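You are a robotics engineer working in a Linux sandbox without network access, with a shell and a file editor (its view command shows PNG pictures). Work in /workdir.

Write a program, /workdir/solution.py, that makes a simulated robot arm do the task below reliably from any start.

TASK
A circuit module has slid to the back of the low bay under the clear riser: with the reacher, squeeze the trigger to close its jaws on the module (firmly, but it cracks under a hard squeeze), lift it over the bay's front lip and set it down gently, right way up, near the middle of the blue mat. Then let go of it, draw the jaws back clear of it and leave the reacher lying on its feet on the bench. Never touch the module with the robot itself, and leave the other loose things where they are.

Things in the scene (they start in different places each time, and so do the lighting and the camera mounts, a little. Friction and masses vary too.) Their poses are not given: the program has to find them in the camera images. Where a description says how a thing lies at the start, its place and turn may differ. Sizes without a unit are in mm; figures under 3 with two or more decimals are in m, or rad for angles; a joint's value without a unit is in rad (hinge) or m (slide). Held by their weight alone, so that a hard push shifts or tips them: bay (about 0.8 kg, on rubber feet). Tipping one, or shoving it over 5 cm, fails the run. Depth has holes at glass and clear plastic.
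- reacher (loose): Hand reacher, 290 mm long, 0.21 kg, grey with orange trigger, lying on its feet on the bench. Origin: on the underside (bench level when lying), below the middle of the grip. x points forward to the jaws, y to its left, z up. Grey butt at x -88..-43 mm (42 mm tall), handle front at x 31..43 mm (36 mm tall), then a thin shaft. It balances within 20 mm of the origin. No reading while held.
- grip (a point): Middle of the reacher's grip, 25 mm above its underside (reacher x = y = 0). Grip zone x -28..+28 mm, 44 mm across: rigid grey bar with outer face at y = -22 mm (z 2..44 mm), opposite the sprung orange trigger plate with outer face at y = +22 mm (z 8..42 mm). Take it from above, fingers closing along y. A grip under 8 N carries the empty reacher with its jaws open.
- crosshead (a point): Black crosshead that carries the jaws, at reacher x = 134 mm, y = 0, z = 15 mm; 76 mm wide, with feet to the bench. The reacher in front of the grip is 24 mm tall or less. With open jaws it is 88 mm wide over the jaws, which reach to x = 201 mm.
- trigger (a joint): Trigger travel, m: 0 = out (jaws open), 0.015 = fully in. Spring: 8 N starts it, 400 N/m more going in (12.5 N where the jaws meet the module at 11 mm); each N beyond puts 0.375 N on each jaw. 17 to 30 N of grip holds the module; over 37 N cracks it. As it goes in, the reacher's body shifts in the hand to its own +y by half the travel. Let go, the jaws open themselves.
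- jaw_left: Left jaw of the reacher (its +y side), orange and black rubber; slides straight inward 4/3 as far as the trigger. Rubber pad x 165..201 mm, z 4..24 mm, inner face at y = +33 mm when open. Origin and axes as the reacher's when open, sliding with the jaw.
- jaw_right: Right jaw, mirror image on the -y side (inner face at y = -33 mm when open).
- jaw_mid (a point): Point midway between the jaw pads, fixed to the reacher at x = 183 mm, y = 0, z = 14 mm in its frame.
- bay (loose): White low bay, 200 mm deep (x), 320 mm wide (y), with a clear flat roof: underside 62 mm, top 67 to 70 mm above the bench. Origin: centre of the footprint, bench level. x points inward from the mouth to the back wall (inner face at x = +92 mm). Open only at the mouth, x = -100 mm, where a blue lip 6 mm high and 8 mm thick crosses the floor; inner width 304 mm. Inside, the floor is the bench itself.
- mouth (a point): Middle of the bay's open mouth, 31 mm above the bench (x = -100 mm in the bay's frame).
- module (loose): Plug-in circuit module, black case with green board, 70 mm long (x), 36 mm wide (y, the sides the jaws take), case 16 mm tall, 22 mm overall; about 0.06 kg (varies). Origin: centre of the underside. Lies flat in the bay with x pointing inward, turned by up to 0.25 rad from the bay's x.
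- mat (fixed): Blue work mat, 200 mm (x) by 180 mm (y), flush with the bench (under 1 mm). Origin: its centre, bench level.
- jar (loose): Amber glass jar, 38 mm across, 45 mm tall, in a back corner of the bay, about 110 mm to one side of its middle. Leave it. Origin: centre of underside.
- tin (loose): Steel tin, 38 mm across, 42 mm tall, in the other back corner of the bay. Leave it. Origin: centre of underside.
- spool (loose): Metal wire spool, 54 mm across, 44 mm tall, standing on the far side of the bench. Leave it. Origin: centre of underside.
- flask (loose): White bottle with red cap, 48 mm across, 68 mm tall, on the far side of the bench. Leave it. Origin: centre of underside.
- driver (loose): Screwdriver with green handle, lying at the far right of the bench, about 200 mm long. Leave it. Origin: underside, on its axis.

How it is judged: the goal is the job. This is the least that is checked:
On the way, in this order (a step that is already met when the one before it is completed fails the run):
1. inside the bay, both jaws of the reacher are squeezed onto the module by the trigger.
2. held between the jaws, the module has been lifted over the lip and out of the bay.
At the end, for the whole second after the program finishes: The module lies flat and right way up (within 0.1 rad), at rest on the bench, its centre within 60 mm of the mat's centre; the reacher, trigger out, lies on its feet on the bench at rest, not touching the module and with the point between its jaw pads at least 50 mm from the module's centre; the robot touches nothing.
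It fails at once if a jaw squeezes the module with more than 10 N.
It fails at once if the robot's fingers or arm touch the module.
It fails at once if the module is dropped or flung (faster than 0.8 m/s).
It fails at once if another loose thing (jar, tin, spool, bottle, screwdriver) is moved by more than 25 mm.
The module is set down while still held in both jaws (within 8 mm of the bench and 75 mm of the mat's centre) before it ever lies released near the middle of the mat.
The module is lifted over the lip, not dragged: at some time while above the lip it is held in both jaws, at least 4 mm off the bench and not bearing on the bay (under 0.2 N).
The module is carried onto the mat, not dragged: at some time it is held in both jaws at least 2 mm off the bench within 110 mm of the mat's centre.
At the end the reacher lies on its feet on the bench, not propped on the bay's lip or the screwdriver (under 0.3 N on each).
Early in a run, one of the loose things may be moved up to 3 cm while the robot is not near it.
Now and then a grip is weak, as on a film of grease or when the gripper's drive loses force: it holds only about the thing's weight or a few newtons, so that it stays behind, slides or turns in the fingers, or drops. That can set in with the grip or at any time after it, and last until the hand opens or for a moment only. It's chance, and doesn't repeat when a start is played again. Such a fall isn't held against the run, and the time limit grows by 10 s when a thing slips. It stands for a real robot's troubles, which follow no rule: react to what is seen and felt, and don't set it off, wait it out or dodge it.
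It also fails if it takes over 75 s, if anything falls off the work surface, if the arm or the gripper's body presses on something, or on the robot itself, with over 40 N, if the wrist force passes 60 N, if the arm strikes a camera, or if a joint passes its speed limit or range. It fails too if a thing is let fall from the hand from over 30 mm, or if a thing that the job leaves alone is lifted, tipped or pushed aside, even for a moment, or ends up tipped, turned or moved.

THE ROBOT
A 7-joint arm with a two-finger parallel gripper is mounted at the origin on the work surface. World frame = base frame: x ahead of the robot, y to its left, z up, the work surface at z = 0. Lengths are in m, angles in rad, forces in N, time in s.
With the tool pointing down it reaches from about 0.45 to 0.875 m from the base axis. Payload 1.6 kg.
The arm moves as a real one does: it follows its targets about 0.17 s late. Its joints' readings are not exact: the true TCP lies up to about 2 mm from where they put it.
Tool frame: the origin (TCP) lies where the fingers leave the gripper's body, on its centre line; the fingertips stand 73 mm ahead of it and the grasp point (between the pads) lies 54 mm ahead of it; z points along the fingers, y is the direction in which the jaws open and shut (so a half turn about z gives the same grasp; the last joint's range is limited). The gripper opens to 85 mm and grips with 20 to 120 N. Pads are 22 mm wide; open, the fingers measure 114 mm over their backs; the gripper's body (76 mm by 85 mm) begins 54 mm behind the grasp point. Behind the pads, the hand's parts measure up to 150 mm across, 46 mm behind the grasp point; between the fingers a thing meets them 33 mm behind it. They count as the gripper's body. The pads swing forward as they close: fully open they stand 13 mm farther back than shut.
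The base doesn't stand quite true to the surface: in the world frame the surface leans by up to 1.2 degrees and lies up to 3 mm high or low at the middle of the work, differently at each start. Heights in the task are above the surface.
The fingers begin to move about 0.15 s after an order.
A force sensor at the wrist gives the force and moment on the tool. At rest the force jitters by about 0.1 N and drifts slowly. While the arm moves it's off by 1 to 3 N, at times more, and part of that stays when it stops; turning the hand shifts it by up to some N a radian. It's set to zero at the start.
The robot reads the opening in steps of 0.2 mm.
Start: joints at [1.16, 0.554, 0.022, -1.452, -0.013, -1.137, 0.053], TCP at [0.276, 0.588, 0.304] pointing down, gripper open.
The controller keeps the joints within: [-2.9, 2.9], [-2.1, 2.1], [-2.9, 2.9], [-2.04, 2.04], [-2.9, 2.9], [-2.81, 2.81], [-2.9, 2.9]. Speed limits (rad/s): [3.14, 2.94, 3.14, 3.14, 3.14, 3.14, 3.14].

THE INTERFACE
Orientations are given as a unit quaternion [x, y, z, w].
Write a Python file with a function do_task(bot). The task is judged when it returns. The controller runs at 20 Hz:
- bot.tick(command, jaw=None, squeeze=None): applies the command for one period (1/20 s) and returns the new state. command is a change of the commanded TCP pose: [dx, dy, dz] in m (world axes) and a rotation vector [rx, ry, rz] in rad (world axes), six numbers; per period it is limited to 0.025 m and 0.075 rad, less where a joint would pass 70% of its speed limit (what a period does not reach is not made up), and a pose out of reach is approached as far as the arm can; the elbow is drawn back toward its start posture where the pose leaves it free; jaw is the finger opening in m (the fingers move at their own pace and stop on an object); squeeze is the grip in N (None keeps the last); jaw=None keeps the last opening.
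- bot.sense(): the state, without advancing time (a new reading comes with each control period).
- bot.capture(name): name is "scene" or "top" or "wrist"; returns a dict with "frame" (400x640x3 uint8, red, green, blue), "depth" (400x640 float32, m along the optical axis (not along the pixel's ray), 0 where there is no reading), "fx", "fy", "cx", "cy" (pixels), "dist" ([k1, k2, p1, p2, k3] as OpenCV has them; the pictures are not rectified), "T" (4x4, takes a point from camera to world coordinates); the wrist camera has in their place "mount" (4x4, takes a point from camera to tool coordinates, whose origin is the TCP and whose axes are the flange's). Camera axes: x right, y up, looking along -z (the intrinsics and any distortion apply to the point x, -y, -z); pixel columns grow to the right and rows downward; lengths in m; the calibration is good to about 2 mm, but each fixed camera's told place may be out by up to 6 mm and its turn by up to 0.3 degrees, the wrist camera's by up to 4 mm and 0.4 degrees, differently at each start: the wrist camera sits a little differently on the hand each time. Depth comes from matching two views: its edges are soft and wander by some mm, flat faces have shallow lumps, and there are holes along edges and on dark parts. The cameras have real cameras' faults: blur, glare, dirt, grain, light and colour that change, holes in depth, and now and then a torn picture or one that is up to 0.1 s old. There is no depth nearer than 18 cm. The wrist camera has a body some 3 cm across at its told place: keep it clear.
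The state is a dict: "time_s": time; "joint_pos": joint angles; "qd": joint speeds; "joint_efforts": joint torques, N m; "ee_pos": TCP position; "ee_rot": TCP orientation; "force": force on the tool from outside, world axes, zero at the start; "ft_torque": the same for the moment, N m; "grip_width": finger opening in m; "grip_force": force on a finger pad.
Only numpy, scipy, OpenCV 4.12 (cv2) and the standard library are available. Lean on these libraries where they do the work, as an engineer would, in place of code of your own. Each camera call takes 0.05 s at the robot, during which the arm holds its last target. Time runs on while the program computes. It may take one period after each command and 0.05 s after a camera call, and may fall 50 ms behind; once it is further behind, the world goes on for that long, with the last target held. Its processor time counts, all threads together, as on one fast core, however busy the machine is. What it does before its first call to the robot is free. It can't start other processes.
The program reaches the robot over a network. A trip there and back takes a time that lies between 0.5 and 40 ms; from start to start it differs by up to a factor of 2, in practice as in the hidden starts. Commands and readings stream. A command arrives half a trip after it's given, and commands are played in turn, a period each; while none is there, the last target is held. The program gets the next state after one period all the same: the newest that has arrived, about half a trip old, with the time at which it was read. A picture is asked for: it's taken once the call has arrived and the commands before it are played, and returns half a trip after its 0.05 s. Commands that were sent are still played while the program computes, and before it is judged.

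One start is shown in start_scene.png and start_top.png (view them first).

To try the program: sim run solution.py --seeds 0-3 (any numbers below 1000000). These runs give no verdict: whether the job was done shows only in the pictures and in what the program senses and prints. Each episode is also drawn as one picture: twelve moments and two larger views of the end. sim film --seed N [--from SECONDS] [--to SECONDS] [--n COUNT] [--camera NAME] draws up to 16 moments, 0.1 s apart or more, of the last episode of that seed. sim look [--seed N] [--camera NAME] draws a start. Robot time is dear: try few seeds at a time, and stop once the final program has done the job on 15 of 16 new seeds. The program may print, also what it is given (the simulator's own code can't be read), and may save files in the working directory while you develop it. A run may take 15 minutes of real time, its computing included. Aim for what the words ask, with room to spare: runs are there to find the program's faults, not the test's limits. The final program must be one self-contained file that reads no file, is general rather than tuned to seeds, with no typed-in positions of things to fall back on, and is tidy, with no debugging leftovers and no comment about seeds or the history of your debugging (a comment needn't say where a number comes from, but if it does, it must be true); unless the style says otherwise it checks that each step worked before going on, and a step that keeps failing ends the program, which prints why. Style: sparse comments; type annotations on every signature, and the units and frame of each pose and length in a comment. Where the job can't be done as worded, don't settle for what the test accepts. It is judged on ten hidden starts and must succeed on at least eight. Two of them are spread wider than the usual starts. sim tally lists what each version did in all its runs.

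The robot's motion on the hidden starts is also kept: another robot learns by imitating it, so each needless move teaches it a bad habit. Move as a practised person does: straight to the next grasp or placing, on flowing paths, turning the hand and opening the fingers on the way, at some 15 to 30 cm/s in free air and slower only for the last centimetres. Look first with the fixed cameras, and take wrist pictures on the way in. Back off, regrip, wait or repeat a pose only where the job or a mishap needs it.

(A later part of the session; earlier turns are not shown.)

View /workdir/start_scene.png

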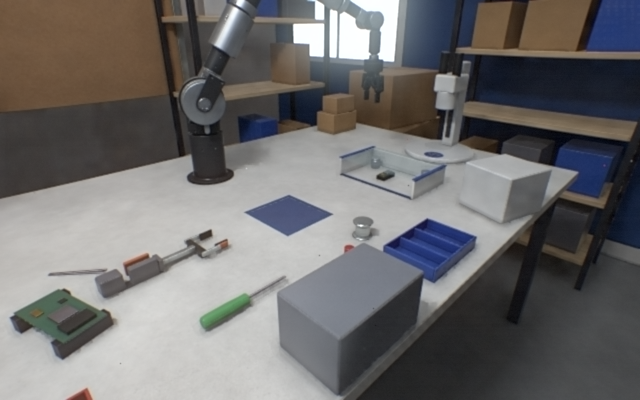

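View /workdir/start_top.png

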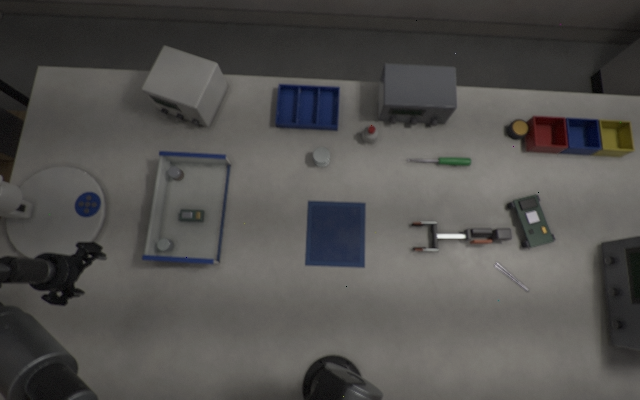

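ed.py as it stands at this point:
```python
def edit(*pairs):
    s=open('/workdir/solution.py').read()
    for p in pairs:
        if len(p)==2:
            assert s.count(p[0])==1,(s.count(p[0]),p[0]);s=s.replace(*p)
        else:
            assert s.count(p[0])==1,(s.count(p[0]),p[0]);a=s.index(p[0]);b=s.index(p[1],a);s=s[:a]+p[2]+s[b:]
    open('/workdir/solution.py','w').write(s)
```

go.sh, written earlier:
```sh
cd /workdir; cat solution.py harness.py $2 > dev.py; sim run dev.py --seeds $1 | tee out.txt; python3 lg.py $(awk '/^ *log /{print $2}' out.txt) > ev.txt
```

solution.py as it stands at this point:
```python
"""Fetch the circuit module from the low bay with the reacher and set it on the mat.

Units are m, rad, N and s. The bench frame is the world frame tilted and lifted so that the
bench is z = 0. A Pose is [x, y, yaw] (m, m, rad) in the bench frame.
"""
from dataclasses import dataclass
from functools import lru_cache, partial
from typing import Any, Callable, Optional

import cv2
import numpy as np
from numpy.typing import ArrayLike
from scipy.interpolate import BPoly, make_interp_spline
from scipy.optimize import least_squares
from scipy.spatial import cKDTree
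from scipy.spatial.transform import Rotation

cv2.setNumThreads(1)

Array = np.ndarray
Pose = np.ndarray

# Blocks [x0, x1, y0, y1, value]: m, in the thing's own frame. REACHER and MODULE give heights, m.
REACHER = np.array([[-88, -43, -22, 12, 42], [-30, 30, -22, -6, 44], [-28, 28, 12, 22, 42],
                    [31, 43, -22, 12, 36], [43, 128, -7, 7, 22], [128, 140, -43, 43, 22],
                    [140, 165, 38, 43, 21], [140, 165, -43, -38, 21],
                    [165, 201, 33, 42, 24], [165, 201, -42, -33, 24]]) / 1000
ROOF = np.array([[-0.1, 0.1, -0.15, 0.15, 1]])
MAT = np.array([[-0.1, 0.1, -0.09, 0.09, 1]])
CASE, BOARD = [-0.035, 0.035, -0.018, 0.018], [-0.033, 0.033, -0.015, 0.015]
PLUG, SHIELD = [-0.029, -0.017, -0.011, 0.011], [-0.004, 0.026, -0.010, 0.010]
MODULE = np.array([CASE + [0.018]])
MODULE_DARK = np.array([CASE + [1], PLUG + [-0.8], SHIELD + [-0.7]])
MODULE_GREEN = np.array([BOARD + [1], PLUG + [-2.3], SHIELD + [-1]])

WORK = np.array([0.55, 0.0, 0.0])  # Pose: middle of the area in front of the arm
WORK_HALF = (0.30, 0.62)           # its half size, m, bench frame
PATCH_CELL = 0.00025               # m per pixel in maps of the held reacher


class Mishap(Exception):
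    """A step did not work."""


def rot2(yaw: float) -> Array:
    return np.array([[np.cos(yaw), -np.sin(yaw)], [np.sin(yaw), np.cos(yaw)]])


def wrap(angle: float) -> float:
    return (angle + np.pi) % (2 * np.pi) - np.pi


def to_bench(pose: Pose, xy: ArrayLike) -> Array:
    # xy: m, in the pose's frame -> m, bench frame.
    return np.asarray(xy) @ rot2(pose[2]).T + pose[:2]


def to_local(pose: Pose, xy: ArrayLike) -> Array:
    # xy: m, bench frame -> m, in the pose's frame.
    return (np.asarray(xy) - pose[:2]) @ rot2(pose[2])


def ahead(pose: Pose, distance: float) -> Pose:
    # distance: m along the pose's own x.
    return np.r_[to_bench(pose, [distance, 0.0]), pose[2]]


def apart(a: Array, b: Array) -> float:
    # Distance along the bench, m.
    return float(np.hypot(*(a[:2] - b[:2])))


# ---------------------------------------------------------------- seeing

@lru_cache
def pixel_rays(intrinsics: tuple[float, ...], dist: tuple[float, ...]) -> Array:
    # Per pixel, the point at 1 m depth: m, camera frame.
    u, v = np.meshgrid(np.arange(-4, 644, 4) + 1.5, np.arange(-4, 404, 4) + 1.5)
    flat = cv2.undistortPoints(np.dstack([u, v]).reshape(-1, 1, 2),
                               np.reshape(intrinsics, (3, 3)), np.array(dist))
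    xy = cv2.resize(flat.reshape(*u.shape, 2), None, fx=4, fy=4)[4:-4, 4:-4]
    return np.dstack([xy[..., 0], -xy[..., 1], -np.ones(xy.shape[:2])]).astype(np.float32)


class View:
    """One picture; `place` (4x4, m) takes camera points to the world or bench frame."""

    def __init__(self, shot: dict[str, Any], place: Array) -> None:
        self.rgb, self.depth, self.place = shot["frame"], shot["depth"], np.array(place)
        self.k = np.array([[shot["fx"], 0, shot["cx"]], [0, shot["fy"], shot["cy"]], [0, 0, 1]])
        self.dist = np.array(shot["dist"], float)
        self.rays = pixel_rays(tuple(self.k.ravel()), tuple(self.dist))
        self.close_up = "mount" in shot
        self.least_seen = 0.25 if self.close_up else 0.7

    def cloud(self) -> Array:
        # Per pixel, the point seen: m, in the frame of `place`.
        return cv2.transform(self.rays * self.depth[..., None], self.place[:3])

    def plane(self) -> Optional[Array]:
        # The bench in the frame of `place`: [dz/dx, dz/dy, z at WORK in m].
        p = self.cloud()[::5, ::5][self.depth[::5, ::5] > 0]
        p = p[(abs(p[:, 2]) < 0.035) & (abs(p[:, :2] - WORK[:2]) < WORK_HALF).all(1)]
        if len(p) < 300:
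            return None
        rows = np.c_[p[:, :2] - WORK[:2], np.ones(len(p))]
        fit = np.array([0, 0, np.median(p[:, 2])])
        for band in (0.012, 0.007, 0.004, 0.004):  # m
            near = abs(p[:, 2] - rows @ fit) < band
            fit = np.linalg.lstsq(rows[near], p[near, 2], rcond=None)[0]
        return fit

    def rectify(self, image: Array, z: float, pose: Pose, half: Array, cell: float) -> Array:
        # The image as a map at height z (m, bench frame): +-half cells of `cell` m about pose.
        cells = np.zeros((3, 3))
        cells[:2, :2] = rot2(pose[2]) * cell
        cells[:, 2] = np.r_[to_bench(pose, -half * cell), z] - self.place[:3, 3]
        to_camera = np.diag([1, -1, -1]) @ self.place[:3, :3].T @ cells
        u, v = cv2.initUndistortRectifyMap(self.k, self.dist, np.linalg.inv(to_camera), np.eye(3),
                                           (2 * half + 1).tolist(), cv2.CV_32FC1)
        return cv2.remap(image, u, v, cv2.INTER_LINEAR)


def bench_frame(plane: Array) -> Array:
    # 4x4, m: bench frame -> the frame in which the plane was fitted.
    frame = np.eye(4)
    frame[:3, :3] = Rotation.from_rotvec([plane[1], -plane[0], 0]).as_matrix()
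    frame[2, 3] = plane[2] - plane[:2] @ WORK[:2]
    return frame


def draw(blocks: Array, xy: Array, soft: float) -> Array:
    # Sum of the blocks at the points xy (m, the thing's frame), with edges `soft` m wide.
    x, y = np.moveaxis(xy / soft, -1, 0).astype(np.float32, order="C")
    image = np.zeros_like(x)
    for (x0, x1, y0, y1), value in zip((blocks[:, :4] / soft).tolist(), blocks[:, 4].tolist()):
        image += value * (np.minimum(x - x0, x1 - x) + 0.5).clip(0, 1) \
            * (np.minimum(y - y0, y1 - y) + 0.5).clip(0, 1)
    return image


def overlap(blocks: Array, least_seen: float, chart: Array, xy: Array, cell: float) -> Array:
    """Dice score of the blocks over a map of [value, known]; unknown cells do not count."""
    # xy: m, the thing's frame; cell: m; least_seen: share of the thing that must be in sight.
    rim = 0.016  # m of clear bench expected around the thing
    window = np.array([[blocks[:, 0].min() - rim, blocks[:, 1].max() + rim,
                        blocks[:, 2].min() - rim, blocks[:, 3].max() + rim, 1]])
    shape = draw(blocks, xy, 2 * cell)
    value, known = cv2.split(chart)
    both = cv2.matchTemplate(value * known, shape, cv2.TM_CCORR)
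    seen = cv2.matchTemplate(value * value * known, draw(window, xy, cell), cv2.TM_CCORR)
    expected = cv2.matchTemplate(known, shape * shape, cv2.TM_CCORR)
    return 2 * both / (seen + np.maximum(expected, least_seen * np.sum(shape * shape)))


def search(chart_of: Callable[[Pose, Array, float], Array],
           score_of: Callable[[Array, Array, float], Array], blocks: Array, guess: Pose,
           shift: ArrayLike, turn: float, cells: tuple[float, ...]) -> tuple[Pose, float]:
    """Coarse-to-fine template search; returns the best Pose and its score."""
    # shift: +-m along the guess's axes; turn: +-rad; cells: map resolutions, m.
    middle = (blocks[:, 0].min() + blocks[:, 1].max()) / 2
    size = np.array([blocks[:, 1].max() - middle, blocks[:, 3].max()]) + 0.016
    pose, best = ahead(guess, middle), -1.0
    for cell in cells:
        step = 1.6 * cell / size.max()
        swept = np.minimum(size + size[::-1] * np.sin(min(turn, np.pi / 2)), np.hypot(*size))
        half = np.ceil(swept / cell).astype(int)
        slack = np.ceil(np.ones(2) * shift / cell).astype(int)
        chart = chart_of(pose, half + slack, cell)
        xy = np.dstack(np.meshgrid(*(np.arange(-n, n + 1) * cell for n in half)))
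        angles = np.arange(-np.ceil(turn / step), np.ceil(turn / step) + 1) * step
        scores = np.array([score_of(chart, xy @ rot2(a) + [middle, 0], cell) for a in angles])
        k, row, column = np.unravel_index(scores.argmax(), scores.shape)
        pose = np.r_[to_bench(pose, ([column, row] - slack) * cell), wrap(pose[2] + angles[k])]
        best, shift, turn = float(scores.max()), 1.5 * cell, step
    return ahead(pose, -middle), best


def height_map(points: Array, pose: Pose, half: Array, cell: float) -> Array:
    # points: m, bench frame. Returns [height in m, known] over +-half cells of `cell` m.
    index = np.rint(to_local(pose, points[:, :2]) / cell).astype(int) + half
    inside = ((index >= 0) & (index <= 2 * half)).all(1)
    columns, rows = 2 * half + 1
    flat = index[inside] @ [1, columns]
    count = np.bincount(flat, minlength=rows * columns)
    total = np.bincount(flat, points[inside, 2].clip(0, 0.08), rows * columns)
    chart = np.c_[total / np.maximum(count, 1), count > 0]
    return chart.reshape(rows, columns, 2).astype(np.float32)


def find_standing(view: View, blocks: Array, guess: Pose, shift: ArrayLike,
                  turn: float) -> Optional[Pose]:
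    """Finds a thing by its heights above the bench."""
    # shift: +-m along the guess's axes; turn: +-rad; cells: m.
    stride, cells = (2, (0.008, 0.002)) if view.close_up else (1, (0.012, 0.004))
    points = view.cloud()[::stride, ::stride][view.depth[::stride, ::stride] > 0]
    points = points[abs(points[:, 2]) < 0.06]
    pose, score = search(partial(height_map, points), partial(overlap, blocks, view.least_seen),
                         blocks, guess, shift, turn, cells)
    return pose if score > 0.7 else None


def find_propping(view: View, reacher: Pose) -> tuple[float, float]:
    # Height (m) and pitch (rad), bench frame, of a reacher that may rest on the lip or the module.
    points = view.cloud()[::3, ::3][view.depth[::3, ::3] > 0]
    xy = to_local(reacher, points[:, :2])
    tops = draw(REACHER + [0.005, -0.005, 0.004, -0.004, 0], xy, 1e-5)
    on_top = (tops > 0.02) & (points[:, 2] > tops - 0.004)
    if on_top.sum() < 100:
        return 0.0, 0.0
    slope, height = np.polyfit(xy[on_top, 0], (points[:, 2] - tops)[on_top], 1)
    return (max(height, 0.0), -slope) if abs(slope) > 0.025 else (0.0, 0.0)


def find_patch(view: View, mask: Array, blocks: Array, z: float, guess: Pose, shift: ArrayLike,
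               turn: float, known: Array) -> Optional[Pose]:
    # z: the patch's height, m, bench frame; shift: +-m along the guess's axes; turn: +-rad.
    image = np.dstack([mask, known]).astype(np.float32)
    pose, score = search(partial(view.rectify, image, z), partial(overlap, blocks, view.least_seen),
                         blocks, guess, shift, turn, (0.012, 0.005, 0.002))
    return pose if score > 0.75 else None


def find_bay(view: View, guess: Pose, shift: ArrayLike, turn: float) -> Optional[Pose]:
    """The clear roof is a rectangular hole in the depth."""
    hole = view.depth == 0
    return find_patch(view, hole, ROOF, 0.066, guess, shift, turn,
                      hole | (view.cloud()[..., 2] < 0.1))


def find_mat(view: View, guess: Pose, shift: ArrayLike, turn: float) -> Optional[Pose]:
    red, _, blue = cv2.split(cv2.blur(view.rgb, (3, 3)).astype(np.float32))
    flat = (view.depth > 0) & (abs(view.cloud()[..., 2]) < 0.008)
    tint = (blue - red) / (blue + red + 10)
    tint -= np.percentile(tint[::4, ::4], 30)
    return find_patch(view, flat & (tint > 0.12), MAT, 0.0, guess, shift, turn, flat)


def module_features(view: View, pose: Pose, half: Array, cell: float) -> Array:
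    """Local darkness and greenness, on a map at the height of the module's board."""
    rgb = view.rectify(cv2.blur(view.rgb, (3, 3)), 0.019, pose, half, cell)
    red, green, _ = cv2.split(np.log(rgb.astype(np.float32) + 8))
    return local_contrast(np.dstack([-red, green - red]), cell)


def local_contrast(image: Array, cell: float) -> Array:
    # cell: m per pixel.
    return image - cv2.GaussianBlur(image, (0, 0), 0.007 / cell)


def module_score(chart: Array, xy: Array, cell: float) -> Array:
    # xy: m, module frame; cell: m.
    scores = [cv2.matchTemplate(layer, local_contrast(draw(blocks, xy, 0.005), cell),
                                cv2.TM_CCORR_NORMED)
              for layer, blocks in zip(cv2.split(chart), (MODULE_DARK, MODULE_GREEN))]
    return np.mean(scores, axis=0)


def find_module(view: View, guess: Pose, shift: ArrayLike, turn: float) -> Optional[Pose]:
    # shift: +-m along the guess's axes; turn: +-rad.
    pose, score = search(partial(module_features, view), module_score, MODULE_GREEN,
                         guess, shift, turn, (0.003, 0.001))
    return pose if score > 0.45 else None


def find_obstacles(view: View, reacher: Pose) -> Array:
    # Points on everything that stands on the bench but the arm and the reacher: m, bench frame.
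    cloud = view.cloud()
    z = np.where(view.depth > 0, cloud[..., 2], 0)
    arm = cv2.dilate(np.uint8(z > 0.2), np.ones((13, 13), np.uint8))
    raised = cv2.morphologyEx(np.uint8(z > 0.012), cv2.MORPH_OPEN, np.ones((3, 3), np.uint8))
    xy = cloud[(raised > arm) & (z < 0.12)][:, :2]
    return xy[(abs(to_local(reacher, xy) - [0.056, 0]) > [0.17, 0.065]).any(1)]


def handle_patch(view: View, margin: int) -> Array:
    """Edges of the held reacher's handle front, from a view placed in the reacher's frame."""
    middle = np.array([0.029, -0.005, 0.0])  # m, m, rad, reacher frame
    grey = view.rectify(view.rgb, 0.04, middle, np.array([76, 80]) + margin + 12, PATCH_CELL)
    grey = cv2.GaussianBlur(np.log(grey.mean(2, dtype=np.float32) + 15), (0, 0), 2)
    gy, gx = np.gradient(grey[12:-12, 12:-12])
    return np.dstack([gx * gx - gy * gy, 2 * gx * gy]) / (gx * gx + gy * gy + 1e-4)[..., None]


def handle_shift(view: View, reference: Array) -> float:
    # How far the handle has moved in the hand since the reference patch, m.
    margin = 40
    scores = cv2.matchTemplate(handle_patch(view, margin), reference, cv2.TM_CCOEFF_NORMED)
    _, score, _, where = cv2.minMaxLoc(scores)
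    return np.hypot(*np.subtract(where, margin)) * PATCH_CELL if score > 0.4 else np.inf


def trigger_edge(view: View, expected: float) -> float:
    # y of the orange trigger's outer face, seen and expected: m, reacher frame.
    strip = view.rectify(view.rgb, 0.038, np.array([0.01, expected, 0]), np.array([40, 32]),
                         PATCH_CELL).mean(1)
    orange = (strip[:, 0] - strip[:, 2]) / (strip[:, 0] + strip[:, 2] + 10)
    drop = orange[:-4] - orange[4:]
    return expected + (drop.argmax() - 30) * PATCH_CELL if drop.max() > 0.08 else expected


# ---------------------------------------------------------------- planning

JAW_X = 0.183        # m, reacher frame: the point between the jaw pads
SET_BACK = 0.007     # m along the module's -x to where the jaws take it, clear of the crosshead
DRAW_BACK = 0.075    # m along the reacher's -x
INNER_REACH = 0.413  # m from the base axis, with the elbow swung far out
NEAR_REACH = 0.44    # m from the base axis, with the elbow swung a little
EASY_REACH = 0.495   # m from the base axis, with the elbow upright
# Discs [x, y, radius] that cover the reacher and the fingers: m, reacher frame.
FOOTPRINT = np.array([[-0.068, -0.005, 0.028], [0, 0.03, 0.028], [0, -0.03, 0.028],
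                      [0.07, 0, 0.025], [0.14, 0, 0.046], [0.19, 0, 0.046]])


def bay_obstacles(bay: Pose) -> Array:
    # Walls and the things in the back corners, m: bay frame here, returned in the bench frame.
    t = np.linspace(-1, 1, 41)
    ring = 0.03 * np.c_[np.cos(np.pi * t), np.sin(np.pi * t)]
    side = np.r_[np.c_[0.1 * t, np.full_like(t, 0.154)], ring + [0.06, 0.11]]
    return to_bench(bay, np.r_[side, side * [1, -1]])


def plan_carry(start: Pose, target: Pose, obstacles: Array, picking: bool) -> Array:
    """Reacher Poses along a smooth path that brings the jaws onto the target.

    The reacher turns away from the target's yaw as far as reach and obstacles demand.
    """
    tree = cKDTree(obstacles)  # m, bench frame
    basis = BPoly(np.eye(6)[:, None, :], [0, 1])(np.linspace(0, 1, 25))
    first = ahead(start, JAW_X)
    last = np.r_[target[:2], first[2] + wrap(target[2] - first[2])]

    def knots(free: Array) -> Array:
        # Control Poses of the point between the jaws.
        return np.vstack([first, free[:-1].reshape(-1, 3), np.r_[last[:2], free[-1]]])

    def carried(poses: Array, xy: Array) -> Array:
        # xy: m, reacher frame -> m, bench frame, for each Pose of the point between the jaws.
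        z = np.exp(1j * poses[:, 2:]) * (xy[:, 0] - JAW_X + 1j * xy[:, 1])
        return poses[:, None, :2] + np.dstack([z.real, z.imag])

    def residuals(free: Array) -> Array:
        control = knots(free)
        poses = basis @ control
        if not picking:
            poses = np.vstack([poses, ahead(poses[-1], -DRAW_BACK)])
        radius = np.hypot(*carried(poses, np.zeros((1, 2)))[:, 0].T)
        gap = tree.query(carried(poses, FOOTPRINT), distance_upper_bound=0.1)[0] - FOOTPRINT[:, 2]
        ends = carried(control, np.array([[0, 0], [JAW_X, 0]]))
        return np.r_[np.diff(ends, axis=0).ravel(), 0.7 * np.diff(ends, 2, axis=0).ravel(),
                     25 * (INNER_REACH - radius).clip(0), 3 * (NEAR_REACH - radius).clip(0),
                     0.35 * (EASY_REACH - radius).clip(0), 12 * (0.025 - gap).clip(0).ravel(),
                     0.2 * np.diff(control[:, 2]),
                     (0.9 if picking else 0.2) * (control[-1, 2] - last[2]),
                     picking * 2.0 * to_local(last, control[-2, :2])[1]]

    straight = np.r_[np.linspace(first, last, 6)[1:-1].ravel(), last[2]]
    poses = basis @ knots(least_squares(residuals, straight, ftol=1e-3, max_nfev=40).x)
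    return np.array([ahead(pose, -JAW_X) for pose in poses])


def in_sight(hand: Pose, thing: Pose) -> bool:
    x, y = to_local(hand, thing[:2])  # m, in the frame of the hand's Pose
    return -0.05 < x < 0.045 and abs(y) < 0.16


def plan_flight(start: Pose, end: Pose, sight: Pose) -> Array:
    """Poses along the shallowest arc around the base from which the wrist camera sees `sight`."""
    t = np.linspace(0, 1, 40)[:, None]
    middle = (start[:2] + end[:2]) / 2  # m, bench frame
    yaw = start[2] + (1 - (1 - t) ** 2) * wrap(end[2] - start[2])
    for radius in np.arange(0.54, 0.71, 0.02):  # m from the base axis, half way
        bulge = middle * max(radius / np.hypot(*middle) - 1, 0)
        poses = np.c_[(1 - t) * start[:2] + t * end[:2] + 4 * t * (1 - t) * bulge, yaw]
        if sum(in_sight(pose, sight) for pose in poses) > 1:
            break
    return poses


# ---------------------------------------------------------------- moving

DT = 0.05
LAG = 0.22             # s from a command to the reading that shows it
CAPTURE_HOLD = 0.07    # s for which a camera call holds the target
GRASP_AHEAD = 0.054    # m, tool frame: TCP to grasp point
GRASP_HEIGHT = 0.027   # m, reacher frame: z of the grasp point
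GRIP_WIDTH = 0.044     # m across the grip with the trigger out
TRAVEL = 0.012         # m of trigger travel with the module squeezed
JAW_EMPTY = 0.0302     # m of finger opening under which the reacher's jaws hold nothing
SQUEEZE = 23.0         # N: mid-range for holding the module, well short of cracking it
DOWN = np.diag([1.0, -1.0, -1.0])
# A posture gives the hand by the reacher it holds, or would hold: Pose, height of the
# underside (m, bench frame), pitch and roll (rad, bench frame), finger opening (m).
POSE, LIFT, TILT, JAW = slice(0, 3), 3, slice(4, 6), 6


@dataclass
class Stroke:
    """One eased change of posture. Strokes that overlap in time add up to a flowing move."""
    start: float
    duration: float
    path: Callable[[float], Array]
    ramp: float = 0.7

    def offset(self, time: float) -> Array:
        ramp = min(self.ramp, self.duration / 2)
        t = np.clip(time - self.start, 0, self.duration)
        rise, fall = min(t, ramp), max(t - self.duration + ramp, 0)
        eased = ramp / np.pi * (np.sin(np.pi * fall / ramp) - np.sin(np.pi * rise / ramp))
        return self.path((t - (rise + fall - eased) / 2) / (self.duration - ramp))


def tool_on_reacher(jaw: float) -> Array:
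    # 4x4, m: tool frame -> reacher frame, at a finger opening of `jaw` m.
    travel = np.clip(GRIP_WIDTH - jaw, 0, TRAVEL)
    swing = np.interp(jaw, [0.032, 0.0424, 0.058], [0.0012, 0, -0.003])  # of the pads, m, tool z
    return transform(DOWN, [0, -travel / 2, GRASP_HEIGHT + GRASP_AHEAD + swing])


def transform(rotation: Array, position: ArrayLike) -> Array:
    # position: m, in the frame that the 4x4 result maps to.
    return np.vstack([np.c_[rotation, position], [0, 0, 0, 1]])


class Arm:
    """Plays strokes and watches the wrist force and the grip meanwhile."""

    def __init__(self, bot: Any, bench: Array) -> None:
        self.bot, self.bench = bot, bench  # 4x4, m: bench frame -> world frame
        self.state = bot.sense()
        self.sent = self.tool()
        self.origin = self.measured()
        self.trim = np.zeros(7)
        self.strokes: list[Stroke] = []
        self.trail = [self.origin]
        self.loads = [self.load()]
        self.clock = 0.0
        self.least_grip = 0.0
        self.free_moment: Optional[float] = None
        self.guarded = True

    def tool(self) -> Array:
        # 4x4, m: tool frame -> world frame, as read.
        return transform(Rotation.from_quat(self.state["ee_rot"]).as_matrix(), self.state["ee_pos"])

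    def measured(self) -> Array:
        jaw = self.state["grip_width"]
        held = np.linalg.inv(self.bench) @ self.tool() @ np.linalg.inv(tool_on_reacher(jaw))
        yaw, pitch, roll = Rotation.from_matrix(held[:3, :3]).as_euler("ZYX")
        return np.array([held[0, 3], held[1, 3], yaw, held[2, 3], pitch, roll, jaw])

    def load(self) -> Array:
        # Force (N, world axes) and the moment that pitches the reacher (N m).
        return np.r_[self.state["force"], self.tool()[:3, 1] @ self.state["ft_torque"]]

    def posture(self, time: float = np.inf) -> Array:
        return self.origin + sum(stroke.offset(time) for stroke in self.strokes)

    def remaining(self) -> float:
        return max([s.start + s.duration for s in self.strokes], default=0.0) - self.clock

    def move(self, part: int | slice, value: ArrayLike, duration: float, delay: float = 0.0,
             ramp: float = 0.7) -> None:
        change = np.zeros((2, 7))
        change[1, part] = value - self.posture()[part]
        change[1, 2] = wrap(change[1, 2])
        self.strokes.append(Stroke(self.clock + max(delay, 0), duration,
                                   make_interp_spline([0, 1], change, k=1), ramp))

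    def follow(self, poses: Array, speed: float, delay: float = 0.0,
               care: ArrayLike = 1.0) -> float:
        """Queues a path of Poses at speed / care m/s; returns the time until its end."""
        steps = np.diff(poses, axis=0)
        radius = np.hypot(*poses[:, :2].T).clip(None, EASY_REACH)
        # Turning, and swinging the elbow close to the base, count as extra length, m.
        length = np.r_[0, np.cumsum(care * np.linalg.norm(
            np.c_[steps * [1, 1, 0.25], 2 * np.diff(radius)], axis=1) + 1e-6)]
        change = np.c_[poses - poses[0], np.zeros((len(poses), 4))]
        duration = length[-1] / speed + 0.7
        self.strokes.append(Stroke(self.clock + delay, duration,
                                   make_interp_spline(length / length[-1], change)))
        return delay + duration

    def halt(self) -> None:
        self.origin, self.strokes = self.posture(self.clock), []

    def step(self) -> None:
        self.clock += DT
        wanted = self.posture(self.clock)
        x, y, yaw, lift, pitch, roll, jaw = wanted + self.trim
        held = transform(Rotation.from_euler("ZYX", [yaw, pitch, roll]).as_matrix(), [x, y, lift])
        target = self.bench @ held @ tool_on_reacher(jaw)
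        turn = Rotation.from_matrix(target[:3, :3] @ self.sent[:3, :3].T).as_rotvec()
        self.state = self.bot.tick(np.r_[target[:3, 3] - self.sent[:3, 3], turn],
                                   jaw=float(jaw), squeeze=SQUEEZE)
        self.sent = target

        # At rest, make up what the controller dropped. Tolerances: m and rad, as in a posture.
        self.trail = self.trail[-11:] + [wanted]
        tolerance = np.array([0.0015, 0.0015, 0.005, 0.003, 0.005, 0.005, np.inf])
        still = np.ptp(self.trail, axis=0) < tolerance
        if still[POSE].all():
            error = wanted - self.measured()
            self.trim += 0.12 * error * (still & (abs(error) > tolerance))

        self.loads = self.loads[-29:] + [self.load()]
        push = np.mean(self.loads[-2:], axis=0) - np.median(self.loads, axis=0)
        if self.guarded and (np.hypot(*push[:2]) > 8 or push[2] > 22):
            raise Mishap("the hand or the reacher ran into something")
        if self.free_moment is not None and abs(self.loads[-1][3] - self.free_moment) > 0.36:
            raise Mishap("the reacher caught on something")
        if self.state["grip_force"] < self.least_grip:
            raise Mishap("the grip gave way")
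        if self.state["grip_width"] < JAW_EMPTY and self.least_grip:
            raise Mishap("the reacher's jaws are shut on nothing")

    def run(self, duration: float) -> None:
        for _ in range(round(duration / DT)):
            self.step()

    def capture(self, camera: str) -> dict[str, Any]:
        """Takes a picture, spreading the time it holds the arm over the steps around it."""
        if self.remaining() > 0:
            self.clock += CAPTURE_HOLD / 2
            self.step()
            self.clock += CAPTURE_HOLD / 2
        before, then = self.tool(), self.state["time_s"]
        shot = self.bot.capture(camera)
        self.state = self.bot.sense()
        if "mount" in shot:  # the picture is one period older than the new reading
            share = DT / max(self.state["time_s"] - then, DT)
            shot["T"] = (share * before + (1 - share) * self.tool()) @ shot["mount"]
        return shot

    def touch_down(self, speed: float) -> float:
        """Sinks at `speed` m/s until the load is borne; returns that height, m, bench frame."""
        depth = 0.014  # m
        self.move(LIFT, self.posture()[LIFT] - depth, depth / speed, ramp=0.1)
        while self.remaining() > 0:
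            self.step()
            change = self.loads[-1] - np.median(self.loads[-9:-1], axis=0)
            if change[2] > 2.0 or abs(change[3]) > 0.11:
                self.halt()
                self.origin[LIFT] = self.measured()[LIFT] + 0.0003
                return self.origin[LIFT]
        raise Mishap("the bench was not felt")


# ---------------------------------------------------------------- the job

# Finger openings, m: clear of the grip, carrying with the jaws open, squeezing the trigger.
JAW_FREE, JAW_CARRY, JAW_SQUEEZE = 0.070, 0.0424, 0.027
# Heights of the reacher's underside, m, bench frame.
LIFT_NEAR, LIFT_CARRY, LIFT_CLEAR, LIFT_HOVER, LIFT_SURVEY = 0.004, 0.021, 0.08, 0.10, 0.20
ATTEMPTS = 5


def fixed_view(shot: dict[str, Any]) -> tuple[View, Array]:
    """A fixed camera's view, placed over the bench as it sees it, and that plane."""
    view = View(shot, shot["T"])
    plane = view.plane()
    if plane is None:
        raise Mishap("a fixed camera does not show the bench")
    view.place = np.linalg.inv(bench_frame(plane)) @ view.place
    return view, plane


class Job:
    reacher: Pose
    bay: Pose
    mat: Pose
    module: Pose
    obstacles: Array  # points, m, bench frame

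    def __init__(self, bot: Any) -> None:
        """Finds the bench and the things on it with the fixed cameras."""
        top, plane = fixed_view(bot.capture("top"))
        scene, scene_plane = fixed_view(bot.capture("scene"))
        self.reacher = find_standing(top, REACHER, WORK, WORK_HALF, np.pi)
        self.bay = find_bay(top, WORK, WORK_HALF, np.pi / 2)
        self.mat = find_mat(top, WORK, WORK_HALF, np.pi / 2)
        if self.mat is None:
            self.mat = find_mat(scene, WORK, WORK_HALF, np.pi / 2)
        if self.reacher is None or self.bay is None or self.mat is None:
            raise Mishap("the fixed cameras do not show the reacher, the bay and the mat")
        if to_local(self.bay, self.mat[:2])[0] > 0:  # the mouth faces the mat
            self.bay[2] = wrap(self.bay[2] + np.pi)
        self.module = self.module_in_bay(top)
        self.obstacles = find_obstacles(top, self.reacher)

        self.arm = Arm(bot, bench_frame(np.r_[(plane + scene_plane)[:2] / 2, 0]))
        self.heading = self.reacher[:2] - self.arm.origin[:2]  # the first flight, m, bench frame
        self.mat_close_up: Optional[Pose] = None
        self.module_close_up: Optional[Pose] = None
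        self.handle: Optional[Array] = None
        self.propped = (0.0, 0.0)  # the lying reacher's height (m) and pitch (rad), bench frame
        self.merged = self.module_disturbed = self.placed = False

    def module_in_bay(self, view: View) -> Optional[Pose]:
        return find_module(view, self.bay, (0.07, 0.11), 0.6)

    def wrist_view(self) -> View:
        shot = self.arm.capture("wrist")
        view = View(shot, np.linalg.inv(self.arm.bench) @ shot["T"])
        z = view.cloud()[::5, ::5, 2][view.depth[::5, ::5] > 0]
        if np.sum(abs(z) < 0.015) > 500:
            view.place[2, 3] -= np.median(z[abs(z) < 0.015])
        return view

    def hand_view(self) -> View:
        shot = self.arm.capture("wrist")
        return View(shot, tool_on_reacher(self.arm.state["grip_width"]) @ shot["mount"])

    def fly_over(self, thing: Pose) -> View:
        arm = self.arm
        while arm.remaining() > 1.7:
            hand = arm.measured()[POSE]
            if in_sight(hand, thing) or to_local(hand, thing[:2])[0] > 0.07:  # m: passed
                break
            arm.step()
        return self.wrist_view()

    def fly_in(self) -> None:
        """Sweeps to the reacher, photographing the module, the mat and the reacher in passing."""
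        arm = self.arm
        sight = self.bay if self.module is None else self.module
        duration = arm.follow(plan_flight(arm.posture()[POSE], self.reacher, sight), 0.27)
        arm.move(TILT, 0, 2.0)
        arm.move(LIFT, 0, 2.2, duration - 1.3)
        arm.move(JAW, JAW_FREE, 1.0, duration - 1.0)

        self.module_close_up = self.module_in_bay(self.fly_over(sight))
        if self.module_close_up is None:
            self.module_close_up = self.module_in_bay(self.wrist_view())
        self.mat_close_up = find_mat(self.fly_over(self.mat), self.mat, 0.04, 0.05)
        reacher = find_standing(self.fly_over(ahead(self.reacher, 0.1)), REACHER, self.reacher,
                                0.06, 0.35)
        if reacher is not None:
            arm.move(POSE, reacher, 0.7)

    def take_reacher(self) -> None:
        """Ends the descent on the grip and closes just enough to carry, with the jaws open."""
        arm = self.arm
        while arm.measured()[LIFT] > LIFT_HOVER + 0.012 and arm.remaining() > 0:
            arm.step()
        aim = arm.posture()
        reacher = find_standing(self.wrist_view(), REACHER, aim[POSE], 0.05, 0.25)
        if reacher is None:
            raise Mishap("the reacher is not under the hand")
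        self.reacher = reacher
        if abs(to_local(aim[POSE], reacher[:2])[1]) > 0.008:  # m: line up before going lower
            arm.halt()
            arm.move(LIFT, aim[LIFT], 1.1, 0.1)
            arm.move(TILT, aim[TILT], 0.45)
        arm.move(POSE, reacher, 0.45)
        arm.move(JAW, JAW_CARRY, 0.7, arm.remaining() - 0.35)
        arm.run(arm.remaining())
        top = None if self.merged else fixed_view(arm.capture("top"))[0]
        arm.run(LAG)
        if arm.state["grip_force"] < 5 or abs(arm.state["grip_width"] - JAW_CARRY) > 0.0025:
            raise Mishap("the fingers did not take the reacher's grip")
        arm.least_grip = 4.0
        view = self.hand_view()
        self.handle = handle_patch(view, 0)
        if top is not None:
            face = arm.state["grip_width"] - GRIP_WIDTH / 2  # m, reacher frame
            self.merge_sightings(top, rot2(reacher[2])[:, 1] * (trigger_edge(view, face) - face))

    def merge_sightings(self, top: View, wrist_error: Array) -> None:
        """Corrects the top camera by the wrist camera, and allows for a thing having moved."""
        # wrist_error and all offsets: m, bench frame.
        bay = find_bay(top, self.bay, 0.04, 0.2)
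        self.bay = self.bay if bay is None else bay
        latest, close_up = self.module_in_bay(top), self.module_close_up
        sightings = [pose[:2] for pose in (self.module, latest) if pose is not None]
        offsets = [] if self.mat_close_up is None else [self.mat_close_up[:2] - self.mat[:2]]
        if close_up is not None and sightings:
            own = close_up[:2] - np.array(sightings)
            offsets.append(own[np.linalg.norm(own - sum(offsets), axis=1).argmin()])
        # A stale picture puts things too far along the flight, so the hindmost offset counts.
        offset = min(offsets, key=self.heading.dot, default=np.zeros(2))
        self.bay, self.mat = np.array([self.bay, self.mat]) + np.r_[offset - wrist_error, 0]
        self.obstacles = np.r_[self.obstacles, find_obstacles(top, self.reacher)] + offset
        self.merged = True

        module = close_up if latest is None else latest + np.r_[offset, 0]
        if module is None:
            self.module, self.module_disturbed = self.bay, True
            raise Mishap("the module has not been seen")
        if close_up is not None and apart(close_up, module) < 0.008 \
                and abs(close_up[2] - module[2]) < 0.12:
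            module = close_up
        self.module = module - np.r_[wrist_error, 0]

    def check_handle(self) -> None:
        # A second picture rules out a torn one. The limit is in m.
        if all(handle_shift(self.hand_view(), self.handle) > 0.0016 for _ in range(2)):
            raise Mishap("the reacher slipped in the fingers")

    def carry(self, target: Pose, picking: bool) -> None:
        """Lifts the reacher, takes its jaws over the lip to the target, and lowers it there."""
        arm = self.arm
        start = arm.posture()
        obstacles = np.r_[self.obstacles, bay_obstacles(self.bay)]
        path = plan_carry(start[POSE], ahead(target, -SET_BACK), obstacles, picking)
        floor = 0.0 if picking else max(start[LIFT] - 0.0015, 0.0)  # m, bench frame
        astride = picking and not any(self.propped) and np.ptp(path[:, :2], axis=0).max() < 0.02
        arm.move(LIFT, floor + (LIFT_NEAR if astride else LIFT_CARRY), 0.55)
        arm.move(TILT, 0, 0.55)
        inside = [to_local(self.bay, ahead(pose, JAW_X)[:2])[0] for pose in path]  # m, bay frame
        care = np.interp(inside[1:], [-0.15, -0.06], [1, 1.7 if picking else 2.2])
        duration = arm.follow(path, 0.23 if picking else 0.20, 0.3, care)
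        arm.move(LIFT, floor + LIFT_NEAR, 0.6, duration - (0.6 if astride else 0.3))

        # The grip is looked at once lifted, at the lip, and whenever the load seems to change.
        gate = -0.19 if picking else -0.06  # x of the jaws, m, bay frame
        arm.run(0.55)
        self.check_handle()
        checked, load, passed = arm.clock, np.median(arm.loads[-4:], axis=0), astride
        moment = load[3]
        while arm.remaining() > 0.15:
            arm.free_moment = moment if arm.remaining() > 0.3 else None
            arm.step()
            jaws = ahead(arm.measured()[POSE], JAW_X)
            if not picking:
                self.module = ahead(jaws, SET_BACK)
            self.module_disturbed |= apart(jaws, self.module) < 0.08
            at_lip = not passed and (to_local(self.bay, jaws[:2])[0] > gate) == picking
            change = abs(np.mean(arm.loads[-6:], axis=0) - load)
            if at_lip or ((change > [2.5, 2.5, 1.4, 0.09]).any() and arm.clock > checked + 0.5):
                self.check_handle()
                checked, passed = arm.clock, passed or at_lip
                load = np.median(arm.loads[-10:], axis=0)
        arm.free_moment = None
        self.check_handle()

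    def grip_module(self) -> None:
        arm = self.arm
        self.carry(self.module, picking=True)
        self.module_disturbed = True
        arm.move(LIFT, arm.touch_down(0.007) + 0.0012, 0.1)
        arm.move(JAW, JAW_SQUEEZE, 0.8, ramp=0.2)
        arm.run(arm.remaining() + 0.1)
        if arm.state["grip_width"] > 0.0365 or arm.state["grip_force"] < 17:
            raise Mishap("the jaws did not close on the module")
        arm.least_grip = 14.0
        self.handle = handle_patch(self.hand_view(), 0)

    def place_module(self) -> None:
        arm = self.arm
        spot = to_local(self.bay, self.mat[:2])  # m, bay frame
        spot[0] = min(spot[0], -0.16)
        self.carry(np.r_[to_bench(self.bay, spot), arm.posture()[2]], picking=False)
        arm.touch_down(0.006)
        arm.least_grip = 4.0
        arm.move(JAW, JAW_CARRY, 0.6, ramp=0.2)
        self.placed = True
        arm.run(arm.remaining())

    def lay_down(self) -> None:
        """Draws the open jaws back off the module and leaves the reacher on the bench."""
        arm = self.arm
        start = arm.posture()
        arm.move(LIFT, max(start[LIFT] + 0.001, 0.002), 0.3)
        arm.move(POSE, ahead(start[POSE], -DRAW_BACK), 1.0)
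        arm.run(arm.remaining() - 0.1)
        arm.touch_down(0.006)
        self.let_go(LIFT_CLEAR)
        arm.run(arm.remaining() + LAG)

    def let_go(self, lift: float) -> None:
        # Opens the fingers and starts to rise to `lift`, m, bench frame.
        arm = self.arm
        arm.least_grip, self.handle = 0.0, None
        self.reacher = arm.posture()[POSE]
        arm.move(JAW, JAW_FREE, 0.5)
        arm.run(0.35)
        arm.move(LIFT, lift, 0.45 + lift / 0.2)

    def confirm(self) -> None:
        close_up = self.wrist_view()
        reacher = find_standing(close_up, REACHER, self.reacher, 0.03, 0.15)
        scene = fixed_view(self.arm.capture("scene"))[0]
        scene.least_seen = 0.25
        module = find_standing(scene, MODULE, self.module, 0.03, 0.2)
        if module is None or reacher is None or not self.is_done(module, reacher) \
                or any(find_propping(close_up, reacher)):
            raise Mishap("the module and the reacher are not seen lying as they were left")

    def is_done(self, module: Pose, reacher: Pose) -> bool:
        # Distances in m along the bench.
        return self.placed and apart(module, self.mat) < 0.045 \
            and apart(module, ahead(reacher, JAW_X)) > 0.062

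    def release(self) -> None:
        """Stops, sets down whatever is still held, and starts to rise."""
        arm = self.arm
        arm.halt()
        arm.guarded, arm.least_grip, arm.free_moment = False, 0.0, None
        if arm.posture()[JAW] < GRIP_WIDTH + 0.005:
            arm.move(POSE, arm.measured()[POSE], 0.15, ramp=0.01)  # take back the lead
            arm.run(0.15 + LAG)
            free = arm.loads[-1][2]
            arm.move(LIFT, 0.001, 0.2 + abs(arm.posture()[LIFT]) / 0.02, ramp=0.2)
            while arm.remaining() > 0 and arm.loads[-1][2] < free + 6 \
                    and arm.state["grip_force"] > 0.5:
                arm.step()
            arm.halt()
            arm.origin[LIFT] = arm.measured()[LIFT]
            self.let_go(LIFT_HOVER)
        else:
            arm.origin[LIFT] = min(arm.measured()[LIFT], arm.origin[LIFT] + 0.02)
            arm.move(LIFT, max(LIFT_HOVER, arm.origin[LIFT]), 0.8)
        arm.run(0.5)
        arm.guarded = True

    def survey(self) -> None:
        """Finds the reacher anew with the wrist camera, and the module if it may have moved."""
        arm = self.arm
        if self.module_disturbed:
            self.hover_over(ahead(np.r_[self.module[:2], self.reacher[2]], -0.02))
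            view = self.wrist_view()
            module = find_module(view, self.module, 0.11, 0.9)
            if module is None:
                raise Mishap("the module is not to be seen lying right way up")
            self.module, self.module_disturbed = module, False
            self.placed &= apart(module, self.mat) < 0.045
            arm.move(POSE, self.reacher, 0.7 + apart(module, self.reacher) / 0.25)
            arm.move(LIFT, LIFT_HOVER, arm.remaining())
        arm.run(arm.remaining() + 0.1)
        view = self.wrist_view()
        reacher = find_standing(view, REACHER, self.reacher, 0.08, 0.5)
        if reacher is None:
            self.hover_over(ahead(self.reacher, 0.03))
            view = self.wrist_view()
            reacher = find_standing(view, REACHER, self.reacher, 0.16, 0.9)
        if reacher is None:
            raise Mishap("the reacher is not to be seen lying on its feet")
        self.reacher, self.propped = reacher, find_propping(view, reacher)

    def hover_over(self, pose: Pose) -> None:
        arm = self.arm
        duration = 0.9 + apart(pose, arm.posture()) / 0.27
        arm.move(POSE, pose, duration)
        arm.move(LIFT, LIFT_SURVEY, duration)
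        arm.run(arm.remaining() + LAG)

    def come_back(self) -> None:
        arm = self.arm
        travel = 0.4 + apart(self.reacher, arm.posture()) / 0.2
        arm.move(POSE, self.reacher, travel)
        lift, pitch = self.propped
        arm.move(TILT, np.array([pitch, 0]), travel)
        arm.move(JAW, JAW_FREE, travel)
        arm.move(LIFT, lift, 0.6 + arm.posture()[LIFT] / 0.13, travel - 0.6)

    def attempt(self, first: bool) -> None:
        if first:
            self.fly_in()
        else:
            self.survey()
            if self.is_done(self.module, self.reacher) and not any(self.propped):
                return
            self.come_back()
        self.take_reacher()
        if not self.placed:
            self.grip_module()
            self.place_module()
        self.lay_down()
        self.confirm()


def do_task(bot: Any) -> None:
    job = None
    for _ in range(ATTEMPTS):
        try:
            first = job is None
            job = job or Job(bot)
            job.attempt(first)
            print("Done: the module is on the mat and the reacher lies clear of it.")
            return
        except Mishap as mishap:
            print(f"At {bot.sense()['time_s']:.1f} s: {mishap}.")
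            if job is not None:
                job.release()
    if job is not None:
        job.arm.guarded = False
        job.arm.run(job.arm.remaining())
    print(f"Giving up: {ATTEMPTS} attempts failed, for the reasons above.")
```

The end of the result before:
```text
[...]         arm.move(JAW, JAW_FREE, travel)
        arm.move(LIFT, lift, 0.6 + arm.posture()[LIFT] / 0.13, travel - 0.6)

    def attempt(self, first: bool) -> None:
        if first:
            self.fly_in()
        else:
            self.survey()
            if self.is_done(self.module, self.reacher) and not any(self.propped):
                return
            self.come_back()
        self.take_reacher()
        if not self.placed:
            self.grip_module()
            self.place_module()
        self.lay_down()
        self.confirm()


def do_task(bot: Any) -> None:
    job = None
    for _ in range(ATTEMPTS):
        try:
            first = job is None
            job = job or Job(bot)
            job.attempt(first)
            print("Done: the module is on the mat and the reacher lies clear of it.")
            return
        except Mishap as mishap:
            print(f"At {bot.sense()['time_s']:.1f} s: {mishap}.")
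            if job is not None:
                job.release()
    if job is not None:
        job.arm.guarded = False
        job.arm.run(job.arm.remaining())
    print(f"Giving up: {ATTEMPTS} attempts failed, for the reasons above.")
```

```bash
cd /workdir; python3 - <<'E'
from ed import edit
edit(
("""        self.mat = find_mat(top, WORK, WORK_HALF, np.pi / 2)
        if self.mat is None:
            self.mat = find_mat(scene, WORK, WORK_HALF, np.pi / 2)
""","""        self.mat = find_mat(top, WORK, SEARCH_HALF, np.pi / 2)
        if self.mat is None:
            self.mat = find_mat(scene, WORK, SEARCH_HALF, np.pi / 2)
"""),
("REACHER, WORK, WORK_HALF, np.pi)","REACHER, WORK, SEARCH_HALF, np.pi)"),
("find_bay(top, WORK, WORK_HALF","find_bay(top, WORK, SEARCH_HALF"),
("PATCH_CELL = 0.00025 ","SEARCH_HALF = (0.22, 0.62)         # half size of the part searched for things, m, bench frame\nPATCH_CELL = 0.00025 "),
("in the bench frame.\n\"\"\"","in the bench frame. A find_* function\nsearches +-shift (m, along the axes of its guess) and +-turn (rad) about the guessed Pose.\n\"\"\""),
("""        arm.move(LIFT, floor + (LIFT_NEAR if astride else LIFT_CARRY), 0.55)
        arm.move(TILT, 0, 0.55)
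""",""),
("""        care = np.interp(""","""        lift = LIFT_CARRY if max(inside) < 0.025 else LIFT_LOW  # the handle goes under the roof
        arm.move(LIFT, floor + (LIFT_NEAR if astride else lift), 0.55)
        arm.move(TILT, 0, 0.55)
        care = np.interp("""),
("LIFT_NEAR, LIFT_CARRY, LIFT_CLEAR, LIFT_HOVER, LIFT_SURVEY = 0.004, 0.021, 0.08, 0.10, 0.20","LIFT_NEAR, LIFT_LOW, LIFT_CARRY = 0.004, 0.015, 0.021\nLIFT_CLEAR, LIFT_HOVER, LIFT_SURVEY = 0.08, 0.10, 0.20"),
("  # the handle goes under the roof","  # low if the handle nears the roof"),
("DT = 0.05\n","DT = 0.05              # s\n"),
("[view.depth[::5, ::5] > 0]\n        if np.sum","[view.depth[::5, ::5] > 0]  # m, bench frame\n        if np.sum"),
("    def hand_view(self) -> View:\n","    def hand_view(self) -> View:\n        # Placed in the held reacher's frame, m.\n"),
("             ramp: float = 0.7) -> None:\n","             ramp: float = 0.7) -> None:\n        # value: that part of a posture, in its units and frame; the times are in s.\n"),
("        if arm.state[\"grip_width\"] > 0.0365 or arm.state[\"grip_force\"] < 17:","        if arm.state[\"grip_width\"] > 0.0365 or arm.state[\"grip_force\"] < 17:  # m of opening, N"),
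("arm.touch_down(0.007) + 0.0012, 0.1)","arm.touch_down(0.007) + 0.0012, 0.1)  # m, bench frame: just afloat"),
("start[LIFT] + 0.001, 0.002), 0.3)","start[LIFT] + 0.001, 0.002), 0.3)  # m, bench frame"),
("arm.origin[LIFT] + 0.02)","arm.origin[LIFT] + 0.02)  # m, bench z"),
("/ 0.02, ramp=0.2)","/ 0.02, ramp=0.2)  # m, bench z"),
("  # m: passed","  # m, hand's x"),
("  # m: line up before going lower","  # m, hand's y: line up first"),
("The limit is in m.","The limit is in m, reacher frame."),
)
E
cat > td.py <<'E'
import pickle,glob,numpy as np
from scipy.spatial.transform import Rotation as Rot
o=[]
for f in glob.glob('data/r[0-9]*.pkl'):
    R=pickle.load(open(f,'rb'));S=[l[2] for l in R['log']];t=np.array([s['time_s'] for s in S])
    L=np.array([[s['force'][2],Rot.from_quat(s['ee_rot']).inv().apply(s['ft_torque'])[1]] for s in S])
    for a,b in zip(R['ev'],R['ev'][1:]):
        if 'touch_down' in b and 'handle' in a:
            I=np.where((t>float(a.split()[0]))&(t<float(b.split()[0])-.17))[0]
            if len(I): c=np.array([L[i]-np.median(L[i-8:i],0) for i in I]);o.append([c[:,0].max(),abs(c[:,1]).max()])
print(np.round(np.sort(o,0).T,2))
E
python3 td.py
sed -i 's/phase,delay,hide={.*}\[h\]/phase,delay,hide={14234:(.028,3.5,False),79233:(.028,5.3,False)}[h]/' inj.py; sh go.sh 20,21 inj.py; awk '$1>14||/==/' ev.txt;  sim tally | tail -2
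```

```text
[[-0.01  0.13  0.17  0.22  0.24  0.27  0.29  0.3   0.32  0.32  0.32  0.33
   0.33  0.36  0.37  0.38  0.38  0.41  0.41  0.46  0.56  0.64  0.8 ]
 [ 0.01  0.01  0.02  0.02  0.02  0.02  0.02  0.02  0.02  0.02  0.02  0.02
   0.02  0.02  0.02  0.02  0.03  0.03  0.03  0.03  0.03  0.04  0.08]]
seed 20: ran (25.24 s, 0.28 s of it while the program computed)
  peaks (forces smoothed over 0.04 s; joint_speed as a share of its limit): {'wrist_N': 10.81, 'joint_speed': 0.23}
  printed:
    fault at 14.84
    At 15.0 s: the grip gave way.
    At 18.1 s: the module is not to be seen lying right way up.
    At 19.7 s: the module is not to be seen lying right way up.
    At 21.4 s: the module is not to be seen lying right way up.
    At 23.1 s: the module is not to be seen lying right way up.
    Giving up: 5 attempts failed, for the reasons above.
    log 14234
seed 21: ran (27.5 s, 0.32 s of it while the program computed)
  peaks (forces smoothed over 0.04 s; joint_speed as a share of its limit): {'wrist_N': 13.78, 'joint_speed': 0.24}
  printed:
    fault at 16.98
    At 17.2 s: the grip gave way.
    At 20.3 s: the module is not to be seen lying right way up.
    At 21.9 s: the module is not to be seen lying right way up.
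    At 23.6 s: the module is not to be seen lying right way up.
    At 25.3 s: the module is not to be seen lying right way up.
    Giving up: 5 attempts failed, for the reasons above.
    log 79233
seed 20 drawn, picture: /workdir/pics/film_38_20.png
seed 21 drawn, picture: /workdir/pics/film_38_21.png
2 run
== 14234
18.06 search MODULE_GREEN [0.4301 0.0108 1.9223] 0.38 23ms
19.73 search MODULE_GREEN [0.4302 0.0109 1.8897] 0.36 26ms
21.40 search MODULE_GREEN [0.4301 0.0108 1.9223] 0.36 25ms
23.07 search MODULE_GREEN [0.4301 0.0108 1.9223] 0.36 23ms
== 79233
15.53 handle_shift 0.0 4ms
16.27 touch_down 2.3 trim [ 0.  -1.4  0.   0.   0.   0.   0. ] 31ms
20.26 search MODULE_GREEN [0.4529 0.0537 1.4452] 0.42 26ms
21.94 search MODULE_GREEN [0.4529 0.0537 1.4452] 0.41 25ms
23.62 search MODULE_GREEN [0.4529 0.0537 1.4452] 0.42 19ms
25.30 search MODULE_GREEN [0.4529 0.0537 1.4452] 0.42 26ms
version 11, dev.py: 2 runs, on seeds 20-21; peak wrist force 14 N, highest fall 11 mm, largest shift of a thing to be left alone 0 mm
The program as it stands hasn't run.
```

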